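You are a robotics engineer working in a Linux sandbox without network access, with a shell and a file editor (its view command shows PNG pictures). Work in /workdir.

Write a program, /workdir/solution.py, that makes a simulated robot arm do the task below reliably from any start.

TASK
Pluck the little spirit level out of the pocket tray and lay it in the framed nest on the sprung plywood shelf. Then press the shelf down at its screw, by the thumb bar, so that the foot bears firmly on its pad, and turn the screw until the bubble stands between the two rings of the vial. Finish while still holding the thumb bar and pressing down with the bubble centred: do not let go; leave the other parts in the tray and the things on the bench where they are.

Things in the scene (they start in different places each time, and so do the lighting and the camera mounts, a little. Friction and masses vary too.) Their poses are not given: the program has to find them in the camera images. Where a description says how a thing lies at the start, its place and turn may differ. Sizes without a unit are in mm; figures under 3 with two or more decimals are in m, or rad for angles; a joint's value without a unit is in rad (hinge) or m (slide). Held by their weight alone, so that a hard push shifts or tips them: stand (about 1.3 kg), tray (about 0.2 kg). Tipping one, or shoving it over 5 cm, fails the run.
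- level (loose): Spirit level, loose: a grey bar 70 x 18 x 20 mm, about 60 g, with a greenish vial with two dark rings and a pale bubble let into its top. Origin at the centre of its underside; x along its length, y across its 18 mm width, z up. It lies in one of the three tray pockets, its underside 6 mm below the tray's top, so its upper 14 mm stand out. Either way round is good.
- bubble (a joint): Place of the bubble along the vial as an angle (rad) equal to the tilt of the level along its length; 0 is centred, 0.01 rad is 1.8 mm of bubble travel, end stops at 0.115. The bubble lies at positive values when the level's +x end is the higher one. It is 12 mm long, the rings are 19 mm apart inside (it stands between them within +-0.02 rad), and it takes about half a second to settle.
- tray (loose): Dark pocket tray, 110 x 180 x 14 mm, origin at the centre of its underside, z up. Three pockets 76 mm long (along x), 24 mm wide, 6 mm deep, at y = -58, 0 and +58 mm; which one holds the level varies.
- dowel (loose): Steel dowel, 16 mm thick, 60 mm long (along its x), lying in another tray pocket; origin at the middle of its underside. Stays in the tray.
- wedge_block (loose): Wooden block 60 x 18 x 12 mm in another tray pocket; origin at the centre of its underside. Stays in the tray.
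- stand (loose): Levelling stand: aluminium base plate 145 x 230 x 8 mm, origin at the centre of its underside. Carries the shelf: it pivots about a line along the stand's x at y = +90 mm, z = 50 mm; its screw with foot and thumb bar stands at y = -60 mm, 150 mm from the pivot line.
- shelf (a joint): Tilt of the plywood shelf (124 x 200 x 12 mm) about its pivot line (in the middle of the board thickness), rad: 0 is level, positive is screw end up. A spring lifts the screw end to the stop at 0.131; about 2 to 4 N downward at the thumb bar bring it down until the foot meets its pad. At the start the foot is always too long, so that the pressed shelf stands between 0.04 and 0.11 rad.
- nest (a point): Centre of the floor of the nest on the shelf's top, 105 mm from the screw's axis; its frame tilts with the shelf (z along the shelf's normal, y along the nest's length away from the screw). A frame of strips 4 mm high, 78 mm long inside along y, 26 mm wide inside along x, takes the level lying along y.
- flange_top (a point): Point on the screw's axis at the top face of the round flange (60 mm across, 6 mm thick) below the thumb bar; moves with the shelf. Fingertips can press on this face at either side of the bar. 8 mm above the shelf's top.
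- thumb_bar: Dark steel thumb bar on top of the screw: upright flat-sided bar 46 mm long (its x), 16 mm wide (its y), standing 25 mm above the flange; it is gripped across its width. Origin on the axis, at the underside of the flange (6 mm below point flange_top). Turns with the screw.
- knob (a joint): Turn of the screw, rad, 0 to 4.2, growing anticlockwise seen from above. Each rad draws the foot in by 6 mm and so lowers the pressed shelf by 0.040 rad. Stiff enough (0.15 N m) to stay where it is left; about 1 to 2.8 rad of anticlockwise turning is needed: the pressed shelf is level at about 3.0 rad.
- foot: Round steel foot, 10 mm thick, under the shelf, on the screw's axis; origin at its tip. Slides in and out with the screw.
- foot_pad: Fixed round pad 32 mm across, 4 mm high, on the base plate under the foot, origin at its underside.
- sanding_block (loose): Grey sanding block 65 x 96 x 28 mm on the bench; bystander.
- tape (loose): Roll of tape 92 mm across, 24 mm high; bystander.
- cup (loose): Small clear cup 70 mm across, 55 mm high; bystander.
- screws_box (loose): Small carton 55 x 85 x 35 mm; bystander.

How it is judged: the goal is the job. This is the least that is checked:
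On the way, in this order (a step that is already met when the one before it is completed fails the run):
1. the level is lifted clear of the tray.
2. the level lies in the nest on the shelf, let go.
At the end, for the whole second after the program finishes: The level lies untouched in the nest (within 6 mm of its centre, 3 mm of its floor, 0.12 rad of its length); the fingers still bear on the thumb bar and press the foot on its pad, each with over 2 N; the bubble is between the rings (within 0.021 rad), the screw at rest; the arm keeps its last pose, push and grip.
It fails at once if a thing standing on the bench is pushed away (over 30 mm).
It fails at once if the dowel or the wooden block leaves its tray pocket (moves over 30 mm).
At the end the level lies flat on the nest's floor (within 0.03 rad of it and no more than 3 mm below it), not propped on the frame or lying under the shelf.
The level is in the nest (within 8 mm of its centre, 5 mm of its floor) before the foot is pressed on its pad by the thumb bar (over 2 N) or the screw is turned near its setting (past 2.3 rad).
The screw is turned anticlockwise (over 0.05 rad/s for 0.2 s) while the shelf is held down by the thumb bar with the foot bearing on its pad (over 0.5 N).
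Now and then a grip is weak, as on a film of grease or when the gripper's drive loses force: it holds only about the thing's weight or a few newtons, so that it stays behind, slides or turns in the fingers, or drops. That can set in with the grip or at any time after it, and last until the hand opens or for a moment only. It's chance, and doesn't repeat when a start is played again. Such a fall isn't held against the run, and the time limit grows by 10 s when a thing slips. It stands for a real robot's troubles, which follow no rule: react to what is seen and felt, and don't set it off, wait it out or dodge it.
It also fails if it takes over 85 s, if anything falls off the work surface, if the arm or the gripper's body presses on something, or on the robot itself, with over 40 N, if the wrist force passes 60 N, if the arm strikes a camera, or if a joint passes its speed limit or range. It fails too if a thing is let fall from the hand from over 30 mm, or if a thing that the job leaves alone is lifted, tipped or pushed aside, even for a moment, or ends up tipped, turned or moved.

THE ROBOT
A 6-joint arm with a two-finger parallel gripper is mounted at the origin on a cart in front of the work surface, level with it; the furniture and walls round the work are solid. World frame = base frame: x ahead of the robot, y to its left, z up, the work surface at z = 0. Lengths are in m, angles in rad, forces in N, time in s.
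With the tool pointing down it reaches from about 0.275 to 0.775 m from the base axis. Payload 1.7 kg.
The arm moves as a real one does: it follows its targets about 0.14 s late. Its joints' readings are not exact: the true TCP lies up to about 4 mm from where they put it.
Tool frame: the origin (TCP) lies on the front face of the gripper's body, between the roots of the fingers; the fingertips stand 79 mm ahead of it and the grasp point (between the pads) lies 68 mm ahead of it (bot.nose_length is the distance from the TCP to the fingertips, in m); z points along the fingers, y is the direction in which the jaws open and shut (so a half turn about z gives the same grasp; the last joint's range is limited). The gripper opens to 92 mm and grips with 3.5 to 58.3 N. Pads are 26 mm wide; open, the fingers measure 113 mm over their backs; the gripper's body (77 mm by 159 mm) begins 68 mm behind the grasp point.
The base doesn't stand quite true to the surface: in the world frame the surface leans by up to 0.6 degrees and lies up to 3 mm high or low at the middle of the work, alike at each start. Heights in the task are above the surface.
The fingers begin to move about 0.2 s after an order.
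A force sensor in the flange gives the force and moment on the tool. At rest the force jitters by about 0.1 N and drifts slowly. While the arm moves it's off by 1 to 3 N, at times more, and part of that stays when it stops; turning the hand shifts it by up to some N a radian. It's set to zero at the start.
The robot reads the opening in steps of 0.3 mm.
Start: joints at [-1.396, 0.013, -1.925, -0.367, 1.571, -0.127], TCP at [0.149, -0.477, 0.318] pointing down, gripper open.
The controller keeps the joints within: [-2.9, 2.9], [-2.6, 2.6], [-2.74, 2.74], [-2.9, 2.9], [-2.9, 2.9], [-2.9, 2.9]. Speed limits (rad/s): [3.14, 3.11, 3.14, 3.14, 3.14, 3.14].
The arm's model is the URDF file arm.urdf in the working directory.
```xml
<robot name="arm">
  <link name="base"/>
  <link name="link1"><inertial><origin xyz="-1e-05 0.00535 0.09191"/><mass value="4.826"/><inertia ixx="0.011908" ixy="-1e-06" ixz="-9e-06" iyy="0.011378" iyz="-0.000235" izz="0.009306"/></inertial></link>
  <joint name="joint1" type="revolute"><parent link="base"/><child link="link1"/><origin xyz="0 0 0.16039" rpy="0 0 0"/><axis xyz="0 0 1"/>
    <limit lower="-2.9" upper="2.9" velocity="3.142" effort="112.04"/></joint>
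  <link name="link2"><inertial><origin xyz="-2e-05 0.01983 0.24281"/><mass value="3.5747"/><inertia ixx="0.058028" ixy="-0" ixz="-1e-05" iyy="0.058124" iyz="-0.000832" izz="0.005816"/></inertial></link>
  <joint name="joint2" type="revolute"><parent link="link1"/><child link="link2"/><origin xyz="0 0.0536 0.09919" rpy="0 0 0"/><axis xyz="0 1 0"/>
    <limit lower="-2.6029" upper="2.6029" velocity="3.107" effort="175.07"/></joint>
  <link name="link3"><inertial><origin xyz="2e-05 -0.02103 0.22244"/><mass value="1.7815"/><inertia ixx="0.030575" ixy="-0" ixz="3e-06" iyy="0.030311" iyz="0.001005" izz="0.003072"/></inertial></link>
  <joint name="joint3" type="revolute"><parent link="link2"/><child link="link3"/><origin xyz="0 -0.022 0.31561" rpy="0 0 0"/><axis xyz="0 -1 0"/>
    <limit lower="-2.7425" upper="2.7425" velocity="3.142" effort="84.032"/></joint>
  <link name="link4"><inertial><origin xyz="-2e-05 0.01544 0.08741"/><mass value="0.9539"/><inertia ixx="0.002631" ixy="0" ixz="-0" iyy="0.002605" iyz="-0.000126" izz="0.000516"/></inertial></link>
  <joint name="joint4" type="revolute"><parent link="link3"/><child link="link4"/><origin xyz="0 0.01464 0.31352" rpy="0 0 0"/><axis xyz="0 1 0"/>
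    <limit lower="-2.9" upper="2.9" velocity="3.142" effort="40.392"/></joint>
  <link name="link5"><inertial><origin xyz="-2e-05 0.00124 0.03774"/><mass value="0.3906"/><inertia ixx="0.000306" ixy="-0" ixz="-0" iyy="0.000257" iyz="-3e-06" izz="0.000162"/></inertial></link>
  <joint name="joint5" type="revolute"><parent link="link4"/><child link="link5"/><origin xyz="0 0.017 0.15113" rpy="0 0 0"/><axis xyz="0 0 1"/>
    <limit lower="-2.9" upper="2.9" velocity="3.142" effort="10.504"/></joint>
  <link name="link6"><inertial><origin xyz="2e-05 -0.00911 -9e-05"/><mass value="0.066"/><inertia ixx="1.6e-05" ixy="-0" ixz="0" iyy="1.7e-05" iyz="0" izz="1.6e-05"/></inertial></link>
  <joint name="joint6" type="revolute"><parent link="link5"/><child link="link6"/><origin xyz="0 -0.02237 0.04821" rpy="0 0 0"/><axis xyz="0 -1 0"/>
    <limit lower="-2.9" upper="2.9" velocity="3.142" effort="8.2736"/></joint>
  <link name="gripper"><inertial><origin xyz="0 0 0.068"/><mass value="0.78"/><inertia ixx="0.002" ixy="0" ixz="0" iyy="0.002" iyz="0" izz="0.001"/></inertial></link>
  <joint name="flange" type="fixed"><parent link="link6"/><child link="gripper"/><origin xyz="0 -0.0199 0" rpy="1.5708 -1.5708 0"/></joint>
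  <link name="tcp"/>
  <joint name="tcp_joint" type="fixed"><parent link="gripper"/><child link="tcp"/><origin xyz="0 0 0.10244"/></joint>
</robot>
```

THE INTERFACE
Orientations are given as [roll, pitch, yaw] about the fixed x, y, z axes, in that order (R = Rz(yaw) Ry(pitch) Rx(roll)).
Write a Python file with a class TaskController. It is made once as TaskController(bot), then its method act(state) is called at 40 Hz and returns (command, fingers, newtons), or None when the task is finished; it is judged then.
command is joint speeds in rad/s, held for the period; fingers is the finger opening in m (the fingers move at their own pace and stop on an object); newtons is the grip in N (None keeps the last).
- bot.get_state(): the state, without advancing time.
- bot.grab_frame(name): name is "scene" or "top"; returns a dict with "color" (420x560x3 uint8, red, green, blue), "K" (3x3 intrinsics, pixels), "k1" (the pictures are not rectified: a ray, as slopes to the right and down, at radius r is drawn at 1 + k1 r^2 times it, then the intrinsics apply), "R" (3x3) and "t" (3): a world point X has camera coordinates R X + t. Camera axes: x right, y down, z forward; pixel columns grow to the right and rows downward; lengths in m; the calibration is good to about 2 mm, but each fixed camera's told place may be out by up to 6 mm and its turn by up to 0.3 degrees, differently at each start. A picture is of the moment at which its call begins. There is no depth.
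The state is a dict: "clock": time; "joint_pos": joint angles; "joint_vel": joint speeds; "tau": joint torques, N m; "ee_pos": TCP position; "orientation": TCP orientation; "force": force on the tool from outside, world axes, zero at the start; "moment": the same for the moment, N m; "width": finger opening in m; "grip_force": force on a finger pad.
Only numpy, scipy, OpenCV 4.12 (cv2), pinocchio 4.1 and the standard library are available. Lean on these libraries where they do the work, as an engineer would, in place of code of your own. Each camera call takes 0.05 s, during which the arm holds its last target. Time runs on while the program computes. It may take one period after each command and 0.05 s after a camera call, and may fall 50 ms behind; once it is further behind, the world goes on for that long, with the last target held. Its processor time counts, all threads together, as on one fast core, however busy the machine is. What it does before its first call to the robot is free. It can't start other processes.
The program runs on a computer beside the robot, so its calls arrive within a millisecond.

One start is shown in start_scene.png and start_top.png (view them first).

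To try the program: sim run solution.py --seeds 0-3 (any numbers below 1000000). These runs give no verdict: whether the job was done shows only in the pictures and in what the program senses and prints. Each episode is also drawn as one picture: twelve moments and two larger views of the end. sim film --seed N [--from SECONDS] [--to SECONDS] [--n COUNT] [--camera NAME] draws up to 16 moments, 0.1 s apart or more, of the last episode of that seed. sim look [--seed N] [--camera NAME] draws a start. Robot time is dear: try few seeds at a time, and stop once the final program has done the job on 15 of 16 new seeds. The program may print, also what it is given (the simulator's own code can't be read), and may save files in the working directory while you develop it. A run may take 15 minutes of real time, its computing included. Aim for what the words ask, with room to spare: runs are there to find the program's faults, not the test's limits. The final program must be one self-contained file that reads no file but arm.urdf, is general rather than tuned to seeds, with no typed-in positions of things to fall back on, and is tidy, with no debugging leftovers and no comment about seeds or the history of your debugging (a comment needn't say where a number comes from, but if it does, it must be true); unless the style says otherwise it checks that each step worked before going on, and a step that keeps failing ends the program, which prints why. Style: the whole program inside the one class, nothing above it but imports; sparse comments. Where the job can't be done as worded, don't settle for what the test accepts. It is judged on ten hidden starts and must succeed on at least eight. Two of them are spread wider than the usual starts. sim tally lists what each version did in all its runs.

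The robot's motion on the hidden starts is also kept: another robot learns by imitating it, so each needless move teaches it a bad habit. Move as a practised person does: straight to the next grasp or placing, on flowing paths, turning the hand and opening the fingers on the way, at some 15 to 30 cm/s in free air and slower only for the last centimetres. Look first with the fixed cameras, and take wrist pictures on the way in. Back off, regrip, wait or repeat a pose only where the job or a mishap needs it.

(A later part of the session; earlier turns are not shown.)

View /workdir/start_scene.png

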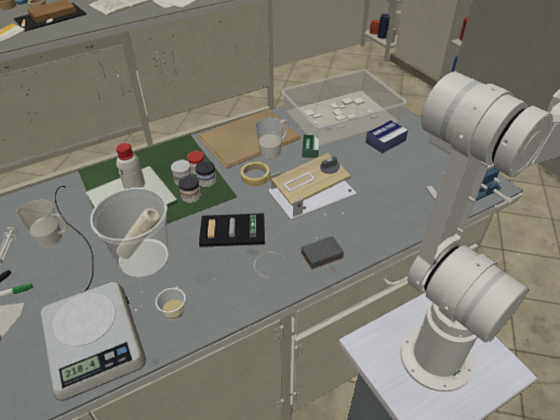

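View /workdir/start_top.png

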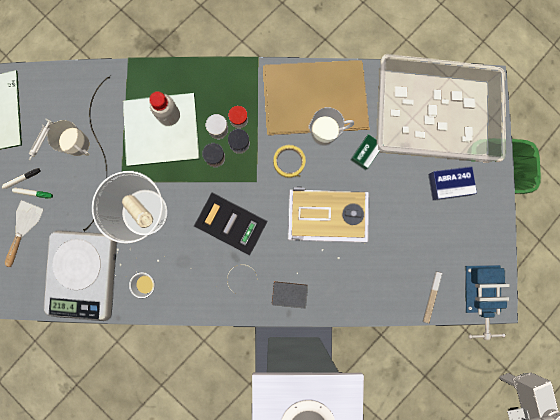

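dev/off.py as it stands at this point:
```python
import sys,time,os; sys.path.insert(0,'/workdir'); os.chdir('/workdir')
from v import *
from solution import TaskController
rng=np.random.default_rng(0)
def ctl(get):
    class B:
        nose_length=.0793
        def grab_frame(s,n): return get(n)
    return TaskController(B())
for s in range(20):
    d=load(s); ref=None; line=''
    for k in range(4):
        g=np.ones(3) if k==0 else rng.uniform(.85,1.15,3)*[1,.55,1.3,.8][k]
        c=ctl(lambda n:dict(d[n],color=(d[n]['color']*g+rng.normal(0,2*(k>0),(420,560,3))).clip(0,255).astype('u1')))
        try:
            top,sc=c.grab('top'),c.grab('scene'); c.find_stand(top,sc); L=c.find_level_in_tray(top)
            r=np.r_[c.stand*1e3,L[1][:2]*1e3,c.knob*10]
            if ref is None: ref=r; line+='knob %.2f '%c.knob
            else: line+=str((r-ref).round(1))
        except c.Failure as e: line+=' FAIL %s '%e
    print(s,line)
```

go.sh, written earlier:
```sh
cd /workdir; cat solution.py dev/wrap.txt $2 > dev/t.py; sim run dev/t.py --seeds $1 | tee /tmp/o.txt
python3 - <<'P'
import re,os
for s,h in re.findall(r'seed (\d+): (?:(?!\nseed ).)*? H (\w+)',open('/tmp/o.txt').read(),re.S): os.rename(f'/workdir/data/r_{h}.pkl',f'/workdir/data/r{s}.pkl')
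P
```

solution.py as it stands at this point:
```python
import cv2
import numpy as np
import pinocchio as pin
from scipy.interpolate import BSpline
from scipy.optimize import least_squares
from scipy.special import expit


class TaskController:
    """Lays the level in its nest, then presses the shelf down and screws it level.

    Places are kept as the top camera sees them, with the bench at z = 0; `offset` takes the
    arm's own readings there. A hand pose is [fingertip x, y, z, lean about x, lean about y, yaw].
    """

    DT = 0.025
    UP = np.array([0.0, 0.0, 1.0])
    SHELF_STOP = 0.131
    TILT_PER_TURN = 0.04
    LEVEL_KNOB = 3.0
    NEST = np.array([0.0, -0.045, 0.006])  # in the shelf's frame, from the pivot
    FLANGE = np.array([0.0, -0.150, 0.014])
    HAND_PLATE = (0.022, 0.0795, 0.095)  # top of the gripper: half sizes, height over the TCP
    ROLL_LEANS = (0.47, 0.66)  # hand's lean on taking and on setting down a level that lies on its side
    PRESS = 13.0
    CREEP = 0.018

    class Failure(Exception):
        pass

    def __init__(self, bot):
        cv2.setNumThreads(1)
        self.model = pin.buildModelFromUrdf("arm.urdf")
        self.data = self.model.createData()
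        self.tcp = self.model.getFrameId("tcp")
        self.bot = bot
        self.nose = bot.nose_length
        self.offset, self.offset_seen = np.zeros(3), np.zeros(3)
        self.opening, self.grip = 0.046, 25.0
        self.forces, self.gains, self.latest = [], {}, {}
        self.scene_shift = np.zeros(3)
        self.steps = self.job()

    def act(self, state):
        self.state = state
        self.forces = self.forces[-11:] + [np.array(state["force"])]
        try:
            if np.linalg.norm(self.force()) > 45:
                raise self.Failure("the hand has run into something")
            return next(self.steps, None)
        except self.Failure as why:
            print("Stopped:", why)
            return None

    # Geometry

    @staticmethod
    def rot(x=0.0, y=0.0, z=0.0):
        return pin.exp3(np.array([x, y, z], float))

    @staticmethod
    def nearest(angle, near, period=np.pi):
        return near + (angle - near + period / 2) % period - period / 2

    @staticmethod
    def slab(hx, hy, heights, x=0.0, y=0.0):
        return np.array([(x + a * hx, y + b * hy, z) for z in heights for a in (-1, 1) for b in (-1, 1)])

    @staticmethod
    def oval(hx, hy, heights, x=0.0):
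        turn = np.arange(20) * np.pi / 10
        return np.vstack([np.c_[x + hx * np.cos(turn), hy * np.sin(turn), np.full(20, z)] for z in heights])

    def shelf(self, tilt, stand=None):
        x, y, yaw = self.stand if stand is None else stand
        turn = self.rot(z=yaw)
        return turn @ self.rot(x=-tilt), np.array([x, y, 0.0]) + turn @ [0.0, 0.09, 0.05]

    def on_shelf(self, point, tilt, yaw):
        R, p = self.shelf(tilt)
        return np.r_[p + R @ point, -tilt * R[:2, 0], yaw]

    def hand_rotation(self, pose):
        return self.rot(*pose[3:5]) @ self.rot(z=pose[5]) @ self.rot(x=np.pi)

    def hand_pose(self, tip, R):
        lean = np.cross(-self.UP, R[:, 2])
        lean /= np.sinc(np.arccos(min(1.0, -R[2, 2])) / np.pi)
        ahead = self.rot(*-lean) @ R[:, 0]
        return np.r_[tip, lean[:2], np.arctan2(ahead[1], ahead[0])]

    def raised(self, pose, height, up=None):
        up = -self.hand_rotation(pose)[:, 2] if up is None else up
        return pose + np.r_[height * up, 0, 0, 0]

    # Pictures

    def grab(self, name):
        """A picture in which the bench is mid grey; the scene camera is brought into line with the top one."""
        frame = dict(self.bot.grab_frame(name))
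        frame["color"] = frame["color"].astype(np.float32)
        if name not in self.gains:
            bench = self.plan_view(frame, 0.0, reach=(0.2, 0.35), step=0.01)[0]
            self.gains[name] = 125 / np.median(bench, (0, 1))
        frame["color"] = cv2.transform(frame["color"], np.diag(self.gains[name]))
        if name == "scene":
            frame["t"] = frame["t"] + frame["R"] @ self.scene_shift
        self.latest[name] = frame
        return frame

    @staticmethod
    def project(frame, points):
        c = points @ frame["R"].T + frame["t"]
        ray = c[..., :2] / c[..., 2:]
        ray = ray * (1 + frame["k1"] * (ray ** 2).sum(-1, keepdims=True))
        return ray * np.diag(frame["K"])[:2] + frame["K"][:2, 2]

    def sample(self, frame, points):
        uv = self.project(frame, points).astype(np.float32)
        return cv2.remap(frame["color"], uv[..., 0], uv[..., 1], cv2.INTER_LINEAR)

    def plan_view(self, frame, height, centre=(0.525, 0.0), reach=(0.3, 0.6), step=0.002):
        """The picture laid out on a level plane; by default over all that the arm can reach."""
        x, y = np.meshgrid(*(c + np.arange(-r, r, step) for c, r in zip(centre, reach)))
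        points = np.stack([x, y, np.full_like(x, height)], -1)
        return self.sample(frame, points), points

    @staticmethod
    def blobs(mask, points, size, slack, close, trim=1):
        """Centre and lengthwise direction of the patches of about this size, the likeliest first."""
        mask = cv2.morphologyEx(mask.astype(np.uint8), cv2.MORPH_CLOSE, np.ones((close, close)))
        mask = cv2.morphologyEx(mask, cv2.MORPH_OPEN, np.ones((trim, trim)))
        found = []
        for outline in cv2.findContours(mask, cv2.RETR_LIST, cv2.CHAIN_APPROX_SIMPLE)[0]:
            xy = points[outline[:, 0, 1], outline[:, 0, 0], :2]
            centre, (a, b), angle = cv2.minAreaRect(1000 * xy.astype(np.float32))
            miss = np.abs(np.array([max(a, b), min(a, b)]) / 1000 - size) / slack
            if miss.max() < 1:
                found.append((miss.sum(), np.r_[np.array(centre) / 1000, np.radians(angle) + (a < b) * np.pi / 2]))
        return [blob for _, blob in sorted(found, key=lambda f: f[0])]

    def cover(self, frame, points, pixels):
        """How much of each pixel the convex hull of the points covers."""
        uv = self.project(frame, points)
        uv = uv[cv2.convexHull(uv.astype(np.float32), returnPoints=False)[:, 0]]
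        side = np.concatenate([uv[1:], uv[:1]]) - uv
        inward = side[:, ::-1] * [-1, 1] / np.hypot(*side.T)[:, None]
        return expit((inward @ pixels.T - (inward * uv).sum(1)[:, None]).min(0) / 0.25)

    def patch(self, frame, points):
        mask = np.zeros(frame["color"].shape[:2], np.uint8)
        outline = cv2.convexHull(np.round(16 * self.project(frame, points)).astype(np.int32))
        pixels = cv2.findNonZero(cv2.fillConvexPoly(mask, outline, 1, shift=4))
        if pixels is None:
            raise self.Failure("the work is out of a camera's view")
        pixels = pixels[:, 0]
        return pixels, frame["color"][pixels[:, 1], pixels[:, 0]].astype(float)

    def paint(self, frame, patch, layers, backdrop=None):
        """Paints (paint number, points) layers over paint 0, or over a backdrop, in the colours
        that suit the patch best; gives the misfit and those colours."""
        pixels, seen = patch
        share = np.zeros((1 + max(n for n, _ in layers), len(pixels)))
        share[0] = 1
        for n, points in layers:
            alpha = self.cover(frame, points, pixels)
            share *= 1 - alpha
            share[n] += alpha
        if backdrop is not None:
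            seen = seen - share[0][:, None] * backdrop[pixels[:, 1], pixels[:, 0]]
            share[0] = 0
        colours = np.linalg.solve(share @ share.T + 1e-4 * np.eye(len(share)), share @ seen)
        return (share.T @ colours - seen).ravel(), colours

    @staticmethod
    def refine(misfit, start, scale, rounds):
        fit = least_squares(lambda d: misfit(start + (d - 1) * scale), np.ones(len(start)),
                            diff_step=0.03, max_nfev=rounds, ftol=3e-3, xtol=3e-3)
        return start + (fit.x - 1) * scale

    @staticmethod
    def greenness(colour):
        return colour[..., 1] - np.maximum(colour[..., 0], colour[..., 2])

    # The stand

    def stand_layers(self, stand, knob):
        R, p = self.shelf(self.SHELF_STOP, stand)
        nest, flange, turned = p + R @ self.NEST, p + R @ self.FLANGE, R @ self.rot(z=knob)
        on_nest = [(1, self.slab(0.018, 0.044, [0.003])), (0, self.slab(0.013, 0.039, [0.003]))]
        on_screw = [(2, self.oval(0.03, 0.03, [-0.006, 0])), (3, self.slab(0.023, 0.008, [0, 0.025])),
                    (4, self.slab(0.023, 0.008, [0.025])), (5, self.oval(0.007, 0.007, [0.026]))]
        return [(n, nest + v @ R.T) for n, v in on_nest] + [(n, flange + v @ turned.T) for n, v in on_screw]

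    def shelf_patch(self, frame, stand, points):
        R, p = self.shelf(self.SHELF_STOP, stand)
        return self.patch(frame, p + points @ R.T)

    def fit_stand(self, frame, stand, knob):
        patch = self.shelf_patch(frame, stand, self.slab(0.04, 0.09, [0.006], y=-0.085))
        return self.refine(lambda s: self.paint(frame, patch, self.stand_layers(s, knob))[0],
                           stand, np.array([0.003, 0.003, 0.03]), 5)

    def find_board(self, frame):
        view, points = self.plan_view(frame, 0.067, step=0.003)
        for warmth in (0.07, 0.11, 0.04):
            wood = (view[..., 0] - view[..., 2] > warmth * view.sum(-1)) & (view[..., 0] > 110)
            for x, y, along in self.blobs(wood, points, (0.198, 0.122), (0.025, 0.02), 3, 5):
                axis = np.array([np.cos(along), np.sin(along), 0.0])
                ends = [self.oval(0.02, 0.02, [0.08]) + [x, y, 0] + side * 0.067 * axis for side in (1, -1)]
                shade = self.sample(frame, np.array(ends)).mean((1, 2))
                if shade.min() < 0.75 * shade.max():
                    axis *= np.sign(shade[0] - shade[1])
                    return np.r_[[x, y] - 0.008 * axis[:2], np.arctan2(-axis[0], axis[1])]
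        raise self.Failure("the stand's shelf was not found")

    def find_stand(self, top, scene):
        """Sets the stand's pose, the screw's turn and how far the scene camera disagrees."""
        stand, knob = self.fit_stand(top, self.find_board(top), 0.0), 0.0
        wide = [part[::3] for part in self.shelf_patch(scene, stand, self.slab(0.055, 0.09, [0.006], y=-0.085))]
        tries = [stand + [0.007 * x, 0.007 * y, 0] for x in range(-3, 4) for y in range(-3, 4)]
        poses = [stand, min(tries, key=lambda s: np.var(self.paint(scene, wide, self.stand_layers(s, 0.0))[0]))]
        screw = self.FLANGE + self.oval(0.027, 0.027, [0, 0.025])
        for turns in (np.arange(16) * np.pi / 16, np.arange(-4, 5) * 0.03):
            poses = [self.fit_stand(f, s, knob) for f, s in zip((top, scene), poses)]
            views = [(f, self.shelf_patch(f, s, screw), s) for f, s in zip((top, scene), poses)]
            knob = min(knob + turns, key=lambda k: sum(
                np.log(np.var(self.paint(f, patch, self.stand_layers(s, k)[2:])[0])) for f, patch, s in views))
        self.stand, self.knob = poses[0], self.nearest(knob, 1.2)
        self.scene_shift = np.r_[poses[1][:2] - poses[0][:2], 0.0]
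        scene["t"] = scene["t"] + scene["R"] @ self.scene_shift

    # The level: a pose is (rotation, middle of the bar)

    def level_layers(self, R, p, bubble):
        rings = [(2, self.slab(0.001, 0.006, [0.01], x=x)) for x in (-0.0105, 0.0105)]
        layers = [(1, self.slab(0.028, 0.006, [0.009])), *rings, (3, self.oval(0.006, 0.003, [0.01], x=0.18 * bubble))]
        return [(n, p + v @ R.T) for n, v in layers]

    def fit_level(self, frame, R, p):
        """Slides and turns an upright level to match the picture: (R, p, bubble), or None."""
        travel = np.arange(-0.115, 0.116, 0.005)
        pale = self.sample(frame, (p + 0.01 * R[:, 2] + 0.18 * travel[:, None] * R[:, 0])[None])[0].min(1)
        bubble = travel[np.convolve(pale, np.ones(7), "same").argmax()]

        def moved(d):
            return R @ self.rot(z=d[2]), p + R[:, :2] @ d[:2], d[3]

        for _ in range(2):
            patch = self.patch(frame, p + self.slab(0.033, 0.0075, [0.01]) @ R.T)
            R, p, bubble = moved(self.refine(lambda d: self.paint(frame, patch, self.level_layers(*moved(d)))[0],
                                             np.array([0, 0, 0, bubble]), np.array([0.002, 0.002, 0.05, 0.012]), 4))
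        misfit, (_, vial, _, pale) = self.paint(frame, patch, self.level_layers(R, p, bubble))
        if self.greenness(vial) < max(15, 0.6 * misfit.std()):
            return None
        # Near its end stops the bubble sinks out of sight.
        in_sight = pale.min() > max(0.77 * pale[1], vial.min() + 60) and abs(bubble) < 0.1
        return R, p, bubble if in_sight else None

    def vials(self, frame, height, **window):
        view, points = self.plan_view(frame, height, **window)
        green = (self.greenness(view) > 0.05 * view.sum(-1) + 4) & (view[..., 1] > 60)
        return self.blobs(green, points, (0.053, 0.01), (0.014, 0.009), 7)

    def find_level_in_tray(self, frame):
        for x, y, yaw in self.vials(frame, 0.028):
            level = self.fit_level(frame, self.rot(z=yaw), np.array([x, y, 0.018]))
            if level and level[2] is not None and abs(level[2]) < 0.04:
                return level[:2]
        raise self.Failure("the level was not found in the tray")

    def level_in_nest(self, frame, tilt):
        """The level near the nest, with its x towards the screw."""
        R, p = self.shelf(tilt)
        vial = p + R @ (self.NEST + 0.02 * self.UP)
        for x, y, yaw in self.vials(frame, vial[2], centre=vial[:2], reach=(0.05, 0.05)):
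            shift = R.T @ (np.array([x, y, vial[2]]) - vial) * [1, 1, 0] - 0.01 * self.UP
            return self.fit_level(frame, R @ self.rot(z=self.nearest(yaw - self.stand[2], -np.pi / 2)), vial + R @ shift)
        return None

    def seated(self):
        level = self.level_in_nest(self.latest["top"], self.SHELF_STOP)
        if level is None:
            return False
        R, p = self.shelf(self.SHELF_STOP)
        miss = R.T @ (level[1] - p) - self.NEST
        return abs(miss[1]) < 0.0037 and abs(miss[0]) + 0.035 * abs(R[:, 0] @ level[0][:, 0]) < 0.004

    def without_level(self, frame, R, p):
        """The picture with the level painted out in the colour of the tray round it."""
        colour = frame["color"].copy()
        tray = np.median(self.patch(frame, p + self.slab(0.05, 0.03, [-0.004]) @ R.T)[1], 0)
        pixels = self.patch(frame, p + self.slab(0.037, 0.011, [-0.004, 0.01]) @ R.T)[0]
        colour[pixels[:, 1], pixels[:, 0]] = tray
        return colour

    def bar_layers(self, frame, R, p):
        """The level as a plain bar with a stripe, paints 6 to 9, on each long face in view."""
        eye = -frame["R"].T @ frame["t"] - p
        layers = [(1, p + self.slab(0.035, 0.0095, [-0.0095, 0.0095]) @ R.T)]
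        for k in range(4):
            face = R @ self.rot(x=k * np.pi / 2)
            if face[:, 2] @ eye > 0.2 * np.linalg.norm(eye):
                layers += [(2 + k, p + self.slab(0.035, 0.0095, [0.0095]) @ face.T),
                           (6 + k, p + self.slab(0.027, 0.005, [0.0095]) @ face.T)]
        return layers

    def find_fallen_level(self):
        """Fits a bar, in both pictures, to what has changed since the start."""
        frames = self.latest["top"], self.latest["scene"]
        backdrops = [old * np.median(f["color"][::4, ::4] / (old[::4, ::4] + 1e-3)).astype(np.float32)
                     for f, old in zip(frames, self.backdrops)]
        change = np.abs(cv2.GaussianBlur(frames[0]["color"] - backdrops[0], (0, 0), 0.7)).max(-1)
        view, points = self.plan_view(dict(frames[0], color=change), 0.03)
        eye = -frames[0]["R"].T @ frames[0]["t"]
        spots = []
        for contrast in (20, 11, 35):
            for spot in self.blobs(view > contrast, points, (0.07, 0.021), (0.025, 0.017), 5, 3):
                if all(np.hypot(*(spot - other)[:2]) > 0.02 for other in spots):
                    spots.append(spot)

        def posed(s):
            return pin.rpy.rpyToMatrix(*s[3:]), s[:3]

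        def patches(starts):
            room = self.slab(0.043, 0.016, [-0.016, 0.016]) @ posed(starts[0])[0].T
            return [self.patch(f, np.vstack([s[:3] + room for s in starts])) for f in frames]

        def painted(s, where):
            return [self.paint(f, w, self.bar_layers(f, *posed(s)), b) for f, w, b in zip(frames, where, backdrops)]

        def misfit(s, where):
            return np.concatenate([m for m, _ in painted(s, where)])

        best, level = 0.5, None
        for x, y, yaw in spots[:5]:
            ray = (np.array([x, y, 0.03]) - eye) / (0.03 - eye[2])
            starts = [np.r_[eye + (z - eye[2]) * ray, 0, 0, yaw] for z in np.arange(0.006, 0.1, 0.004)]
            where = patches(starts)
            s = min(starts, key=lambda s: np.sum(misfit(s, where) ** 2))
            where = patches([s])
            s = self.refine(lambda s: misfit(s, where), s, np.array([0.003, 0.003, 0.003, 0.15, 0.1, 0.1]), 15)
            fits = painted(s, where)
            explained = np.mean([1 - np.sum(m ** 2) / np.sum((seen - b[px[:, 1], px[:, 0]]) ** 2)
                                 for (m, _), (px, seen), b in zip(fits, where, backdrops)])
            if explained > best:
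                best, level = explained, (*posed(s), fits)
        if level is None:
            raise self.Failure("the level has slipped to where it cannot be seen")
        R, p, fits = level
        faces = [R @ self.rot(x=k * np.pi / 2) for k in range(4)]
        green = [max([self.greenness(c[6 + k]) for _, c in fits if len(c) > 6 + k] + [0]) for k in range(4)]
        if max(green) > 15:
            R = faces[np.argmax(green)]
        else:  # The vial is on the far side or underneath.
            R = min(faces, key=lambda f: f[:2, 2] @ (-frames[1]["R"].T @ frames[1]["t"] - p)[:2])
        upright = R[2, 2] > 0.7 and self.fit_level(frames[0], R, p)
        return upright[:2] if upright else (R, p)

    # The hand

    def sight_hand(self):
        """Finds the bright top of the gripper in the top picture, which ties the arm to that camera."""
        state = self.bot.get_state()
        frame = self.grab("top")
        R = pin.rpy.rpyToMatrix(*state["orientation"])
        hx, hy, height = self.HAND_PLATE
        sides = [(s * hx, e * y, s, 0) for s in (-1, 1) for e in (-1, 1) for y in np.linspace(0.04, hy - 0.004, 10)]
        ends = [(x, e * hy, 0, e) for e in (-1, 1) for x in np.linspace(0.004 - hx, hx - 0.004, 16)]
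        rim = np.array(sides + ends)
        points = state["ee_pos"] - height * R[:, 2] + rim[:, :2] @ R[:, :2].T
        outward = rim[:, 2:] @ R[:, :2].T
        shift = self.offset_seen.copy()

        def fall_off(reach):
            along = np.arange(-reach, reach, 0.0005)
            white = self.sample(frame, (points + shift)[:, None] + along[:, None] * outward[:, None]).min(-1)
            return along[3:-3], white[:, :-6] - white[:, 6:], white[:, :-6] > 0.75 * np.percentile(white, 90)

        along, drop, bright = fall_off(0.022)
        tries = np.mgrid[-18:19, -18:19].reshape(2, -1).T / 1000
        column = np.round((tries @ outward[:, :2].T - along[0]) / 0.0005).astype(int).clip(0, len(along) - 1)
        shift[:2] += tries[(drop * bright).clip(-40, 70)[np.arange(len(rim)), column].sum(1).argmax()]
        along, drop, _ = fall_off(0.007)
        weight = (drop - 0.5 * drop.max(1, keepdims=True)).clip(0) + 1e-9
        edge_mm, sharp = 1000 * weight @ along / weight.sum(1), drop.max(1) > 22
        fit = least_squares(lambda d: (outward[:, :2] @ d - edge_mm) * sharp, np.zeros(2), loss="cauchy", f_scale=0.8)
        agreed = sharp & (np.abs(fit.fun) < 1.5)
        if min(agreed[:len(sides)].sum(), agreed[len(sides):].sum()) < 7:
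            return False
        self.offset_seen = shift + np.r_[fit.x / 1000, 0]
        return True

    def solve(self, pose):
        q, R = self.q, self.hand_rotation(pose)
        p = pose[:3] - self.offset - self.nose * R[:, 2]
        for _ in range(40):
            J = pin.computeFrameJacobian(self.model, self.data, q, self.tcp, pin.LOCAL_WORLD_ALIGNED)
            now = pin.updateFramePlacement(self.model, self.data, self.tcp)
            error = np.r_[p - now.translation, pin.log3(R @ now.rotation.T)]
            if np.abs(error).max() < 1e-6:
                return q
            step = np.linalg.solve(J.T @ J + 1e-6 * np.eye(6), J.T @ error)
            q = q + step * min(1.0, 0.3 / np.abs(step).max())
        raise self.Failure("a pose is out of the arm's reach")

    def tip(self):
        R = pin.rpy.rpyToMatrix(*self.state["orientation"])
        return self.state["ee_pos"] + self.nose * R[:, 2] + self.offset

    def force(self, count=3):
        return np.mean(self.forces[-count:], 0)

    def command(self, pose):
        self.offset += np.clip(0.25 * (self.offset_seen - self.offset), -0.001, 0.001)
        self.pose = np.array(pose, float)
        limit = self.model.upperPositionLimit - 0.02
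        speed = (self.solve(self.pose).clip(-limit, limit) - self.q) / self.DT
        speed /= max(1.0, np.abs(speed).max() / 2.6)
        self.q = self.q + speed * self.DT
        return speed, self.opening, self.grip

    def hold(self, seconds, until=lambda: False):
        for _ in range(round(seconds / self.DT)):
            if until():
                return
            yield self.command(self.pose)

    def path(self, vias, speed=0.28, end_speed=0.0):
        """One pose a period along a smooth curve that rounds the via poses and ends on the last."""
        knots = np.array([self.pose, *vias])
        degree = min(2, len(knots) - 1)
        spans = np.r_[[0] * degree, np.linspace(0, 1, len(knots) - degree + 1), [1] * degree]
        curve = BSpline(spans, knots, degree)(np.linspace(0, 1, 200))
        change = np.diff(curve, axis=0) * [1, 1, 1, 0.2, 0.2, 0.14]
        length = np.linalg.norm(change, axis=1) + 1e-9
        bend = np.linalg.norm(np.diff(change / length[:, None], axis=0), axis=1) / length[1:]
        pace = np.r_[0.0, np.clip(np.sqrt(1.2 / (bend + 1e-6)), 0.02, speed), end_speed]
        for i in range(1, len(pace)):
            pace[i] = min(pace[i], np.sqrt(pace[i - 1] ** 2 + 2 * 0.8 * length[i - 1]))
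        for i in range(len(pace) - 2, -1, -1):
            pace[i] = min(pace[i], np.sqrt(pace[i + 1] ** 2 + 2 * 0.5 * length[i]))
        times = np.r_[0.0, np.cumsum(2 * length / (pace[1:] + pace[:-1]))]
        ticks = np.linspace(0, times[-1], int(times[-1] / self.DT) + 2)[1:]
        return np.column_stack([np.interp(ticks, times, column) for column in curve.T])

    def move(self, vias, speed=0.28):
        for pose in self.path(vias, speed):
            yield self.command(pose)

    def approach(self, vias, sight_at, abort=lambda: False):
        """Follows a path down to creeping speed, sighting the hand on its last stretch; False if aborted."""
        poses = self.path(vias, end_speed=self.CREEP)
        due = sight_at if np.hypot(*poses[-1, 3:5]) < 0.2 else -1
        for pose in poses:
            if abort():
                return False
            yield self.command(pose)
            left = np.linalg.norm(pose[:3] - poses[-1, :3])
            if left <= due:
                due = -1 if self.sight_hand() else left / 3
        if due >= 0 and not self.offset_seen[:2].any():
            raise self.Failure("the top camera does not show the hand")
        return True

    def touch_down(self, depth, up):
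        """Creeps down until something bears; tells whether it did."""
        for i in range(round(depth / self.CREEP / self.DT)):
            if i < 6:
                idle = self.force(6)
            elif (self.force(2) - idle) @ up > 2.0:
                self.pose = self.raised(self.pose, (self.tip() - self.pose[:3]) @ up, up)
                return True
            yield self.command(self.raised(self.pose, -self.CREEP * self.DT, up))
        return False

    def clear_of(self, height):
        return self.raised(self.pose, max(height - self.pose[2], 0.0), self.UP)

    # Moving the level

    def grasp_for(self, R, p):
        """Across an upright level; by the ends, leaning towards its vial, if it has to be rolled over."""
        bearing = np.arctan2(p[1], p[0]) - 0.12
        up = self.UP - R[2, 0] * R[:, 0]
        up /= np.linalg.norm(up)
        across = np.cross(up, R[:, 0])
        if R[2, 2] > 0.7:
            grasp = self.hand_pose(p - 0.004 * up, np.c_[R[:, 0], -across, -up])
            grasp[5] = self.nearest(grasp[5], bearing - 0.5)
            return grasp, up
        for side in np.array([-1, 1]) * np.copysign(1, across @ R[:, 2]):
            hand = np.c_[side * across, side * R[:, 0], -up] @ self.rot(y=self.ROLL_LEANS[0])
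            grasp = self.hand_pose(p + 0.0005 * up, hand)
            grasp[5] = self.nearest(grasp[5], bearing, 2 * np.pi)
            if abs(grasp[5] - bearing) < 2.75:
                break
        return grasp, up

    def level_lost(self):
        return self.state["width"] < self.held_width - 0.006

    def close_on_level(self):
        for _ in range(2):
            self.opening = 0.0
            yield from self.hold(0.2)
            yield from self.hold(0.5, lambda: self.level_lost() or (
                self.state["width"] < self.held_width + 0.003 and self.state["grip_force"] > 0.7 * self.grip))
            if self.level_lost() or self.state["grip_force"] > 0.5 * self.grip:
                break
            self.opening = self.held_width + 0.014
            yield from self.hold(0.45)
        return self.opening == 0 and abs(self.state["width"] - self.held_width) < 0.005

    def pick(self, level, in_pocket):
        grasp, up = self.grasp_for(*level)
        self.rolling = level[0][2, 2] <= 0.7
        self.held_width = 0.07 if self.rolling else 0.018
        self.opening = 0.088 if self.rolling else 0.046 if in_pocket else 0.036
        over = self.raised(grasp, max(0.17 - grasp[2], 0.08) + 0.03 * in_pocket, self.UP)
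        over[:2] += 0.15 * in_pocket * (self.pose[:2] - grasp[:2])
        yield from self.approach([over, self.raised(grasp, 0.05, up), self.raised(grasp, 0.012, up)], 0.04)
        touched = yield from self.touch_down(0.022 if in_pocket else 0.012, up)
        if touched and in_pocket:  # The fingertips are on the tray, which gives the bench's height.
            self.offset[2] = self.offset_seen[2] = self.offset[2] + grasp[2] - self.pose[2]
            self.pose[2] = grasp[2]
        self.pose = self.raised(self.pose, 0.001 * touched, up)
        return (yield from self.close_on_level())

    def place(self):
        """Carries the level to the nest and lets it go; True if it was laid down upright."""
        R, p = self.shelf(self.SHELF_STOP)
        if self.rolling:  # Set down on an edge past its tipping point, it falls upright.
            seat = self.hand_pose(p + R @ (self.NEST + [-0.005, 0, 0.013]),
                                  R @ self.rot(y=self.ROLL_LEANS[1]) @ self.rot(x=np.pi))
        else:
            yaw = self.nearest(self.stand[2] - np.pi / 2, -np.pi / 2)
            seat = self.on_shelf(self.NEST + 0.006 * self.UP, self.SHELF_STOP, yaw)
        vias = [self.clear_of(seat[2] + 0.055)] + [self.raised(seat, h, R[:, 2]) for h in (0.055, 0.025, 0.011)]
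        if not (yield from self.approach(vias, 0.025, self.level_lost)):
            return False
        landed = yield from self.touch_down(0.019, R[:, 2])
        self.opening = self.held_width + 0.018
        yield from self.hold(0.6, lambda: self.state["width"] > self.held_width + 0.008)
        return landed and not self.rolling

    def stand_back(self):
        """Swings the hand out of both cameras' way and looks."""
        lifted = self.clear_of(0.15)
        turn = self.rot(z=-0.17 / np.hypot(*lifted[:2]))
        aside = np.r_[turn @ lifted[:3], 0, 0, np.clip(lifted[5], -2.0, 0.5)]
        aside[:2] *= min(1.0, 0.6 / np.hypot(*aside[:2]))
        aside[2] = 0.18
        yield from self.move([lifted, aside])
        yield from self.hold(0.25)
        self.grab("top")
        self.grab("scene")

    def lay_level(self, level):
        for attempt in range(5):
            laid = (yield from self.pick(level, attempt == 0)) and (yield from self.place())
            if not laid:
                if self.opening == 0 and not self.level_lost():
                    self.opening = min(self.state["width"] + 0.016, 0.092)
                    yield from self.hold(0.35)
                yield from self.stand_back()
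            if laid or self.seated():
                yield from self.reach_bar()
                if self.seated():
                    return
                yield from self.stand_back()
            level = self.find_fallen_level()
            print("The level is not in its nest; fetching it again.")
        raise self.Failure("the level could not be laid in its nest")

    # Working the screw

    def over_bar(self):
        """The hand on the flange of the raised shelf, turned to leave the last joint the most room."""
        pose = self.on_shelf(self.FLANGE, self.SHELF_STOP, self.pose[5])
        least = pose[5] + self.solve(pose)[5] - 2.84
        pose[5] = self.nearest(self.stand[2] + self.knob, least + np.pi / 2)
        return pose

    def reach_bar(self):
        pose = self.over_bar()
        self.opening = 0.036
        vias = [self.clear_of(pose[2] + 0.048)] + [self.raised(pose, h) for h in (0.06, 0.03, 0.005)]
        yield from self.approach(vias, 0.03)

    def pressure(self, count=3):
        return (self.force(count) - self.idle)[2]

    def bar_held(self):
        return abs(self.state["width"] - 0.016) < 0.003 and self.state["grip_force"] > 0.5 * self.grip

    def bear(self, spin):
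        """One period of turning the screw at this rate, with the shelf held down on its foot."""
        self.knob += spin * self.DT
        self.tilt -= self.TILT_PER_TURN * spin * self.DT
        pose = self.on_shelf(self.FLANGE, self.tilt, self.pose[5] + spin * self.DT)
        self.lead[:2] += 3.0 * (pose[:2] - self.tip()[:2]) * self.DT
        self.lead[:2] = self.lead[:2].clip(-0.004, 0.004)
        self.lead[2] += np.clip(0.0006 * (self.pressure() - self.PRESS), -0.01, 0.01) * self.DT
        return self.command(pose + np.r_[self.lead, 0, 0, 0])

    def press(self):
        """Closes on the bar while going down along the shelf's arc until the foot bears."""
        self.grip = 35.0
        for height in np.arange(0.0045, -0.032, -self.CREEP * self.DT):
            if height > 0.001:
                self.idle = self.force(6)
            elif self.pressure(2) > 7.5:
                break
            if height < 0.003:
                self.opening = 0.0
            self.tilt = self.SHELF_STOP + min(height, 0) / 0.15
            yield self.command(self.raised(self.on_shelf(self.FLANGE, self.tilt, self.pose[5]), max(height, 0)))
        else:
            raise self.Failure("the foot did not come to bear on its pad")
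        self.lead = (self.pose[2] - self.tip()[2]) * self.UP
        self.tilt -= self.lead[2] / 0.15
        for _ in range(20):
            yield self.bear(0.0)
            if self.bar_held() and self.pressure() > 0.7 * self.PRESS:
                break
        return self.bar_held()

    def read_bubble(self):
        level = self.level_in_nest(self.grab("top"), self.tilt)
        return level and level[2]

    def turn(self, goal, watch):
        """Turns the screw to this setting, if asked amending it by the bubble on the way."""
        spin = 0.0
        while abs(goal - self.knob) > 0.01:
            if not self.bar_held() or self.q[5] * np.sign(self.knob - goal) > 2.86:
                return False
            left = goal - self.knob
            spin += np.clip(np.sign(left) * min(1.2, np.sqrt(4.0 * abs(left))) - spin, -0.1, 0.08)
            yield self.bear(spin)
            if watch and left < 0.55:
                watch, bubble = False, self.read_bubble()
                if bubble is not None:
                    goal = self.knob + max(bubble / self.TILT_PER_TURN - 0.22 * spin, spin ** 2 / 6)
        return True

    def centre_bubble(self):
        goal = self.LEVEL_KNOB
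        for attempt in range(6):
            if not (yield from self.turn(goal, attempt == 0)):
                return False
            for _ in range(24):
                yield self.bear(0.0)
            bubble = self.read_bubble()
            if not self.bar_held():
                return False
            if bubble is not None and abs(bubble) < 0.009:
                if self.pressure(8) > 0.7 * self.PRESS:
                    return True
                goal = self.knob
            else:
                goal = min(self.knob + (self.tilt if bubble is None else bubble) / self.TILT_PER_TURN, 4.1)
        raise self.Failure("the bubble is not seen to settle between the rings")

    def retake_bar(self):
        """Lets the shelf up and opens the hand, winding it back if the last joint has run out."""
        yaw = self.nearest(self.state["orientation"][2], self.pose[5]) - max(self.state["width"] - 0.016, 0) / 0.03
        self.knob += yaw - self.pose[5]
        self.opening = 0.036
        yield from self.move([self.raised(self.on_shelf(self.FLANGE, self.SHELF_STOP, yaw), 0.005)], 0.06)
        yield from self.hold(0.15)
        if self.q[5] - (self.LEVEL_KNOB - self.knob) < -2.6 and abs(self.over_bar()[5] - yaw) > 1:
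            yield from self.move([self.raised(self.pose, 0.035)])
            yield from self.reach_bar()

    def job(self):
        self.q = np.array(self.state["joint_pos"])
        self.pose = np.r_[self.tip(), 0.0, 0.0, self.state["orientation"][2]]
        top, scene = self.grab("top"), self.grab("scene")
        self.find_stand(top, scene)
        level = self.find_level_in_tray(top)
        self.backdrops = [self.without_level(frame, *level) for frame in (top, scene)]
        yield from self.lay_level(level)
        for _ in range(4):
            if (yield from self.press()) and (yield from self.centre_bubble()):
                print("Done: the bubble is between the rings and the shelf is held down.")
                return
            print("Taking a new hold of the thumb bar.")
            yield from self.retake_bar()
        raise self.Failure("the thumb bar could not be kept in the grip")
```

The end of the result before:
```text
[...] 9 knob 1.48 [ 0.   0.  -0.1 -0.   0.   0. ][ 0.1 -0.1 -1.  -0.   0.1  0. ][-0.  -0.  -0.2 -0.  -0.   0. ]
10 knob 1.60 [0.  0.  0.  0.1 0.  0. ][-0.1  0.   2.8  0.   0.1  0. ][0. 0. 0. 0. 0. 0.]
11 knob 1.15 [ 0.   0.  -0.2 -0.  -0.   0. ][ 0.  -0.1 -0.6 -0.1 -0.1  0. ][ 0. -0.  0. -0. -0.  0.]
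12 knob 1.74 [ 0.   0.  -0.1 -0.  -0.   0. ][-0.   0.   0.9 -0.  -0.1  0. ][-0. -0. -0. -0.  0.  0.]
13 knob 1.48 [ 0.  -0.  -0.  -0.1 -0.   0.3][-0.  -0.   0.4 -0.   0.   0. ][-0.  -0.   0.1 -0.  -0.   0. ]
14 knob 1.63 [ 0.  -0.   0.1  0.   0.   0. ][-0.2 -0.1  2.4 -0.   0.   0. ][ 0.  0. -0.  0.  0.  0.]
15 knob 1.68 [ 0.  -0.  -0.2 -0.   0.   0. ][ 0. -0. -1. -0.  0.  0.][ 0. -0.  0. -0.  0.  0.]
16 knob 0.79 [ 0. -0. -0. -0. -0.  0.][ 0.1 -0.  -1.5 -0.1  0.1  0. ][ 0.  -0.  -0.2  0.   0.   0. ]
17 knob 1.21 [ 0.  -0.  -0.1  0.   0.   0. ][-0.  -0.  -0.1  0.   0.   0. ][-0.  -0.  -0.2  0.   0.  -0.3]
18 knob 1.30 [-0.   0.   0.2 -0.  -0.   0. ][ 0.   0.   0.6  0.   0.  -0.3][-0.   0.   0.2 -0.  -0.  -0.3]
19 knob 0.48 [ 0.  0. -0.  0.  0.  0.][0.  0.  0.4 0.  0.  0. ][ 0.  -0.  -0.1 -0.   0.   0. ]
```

```bash
cd /workdir; python3 - <<'E'
s=open('solution.py').read()
s=s.replace("for warmth in (0.07, 0.11, 0.04):","for warmth in (0.055, 0.09, 0.025):").replace("(view[..., 0] - view[..., 2] > warmth * view.sum(-1)) & (view[..., 0] > 110)","(view @ [0.5, 0.5, -1] > warmth * view.sum(-1)) & (view[..., 0] > 110)")
open('solution.py','w').write(s)
E
(cd dev; python3 off.py | grep -c FAIL)
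cat > dev/drop.txt <<'E'

Logged = TaskController
class TaskController(Logged):
    t0=None
    def act(s, st):
        r=Logged.act(s,st)
        if r and s.t0 is None and s.log[-1]['ph'].endswith('place/approach'):
            s.t0=st['clock']+DROP(s); print('drop at',s.t0)
        if r and s.t0 and s.t0-.2<st['clock']<s.t0-.05: return r[0],0.03,r[2]
        return r
def DROP(s): return [0.25,0.55,0.8,1.1,1.4,1.0][int(abs(s.stand[0])*1e5)%6]
E
bash dev/go.sh 12-15 dev/drop.txt | grep -v drawn
```

```text
0
seed 12: ran (18.96 s, 0.16 s of it while the program computed)
  peaks (forces smoothed over 0.04 s; joint_speed as a share of its limit): {'wrist_N': 17.41, 'joint_speed': 0.38}
  printed:
    3.58 sight True [-1.9  4.   0. ]
    drop at 5.125
    6.95 nest none
    7.03 fallen [0.4276 0.276  0.013 ] x [0.98 0.19 0.03] z [-0.06  0.16  0.99]
    The level is not in its nest; fetching it again.
    8.41 sight True [-2.5  4.9 -4.5]
    11.88 sight True [-1.1  4.  -4.5]
    14.21 sight True [-0.7  3.7 -4.5]
    14.51 nest [-1.5 -0.9] yaw 0.006 bubble None tilt 0.131 knob 1.74
    16.48 nest [-2.6  0.5] yaw -0.017 bubble 0.0262 tilt 0.025 knob 2.49
    17.66 nest [-2.7  0.2] yaw -0.023 bubble -0.0007 tilt 0.010 knob 2.87
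    Done: the bubble is between the rings and the shelf is held down.
    17.66 end maxF 18.8 F [-4.3 -3.  14.8] w 0.0158 g 35.0 H 951b3f
seed 13: ran (8.4 s, 0.23 s of it while the program computed)
  peaks (forces smoothed over 0.04 s; joint_speed as a share of its limit): {'wrist_N': 11.61, 'joint_speed': 0.36}
  printed:
    3.42 sight True [4.  3.7 0. ]
    drop at 5.2667
    7.02 nest none
    Stopped: the level has slipped to where it cannot be seen
    7.10 end maxF 14.0 F [ 0.3 -1.6 -0.3] w 0.0003 g 0.0 H 427c17
seed 14: ran (32.19 s, 1.57 s of it while the program computed)
  peaks (forces smoothed over 0.04 s; joint_speed as a share of its limit): {'wrist_N': 11.46, 'joint_speed': 0.43}
  printed:
    3.77 sight True [-4.4  6.5  0. ]
    drop at 6.475
    8.22 nest none
    8.51 fallen [0.4697 0.22   0.028 ] x [ 0.91  0.42 -0.01] z [ 0.4  -0.87  0.28]
    The level is not in its nest; fetching it again.
    14.61 nest none
    15.08 fallen [0.4692 0.2188 0.028 ] x [ 0.91  0.42 -0.01] z [ 0.39 -0.85  0.35]
    The level is not in its nest; fetching it again.
    20.11 nest none
    20.29 fallen [0.4694 0.2199 0.0279] x [ 0.91  0.42 -0.  ] z [ 0.41 -0.87  0.28]
    The level is not in its nest; fetching it again.
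    25.34 nest none
    25.65 fallen [0.47   0.2195 0.028 ] x [ 0.91  0.42 -0.01] z [ 0.4  -0.86  0.33]
    The level is not in its nest; fetching it again.
    30.68 nest none
    30.89 fallen [0.4702 0.2193 0.028 ] x [ 0.91  0.42 -0.01] z [ 0.4  -0.85  0.34]
    The level is not in its nest; fetching it again.
    Stopped: the level could not be laid in its nest
    30.89 end maxF 14.0 F [ 0.9  0.6 -0. ] w 0.0003 g 0.0 H b6e07f
seed 15: ran (8.77 s, 0.17 s of it while the program computed)
  peaks (forces smoothed over 0.04 s; joint_speed as a share of its limit): {'wrist_N': 60.71, 'joint_speed': 0.43}
  printed:
    3.08 sight True [-1.2  0.3  0. ]
    drop at 5.4
    7.17 nest none
    7.28 fallen [0.5723 0.0073 0.0129] x [-0.01  1.    0.08] z [ 0.54 -0.06  0.84]
    The level is not in its nest; fetching it again.
    8.55 sight True [ 2.   0.5 -4. ]
    Stopped: the hand has run into something
    8.75 end maxF 67.4 F [-14.1   4.3  65.8] w 0.0359 g 32.6 H 928907
4 run
```

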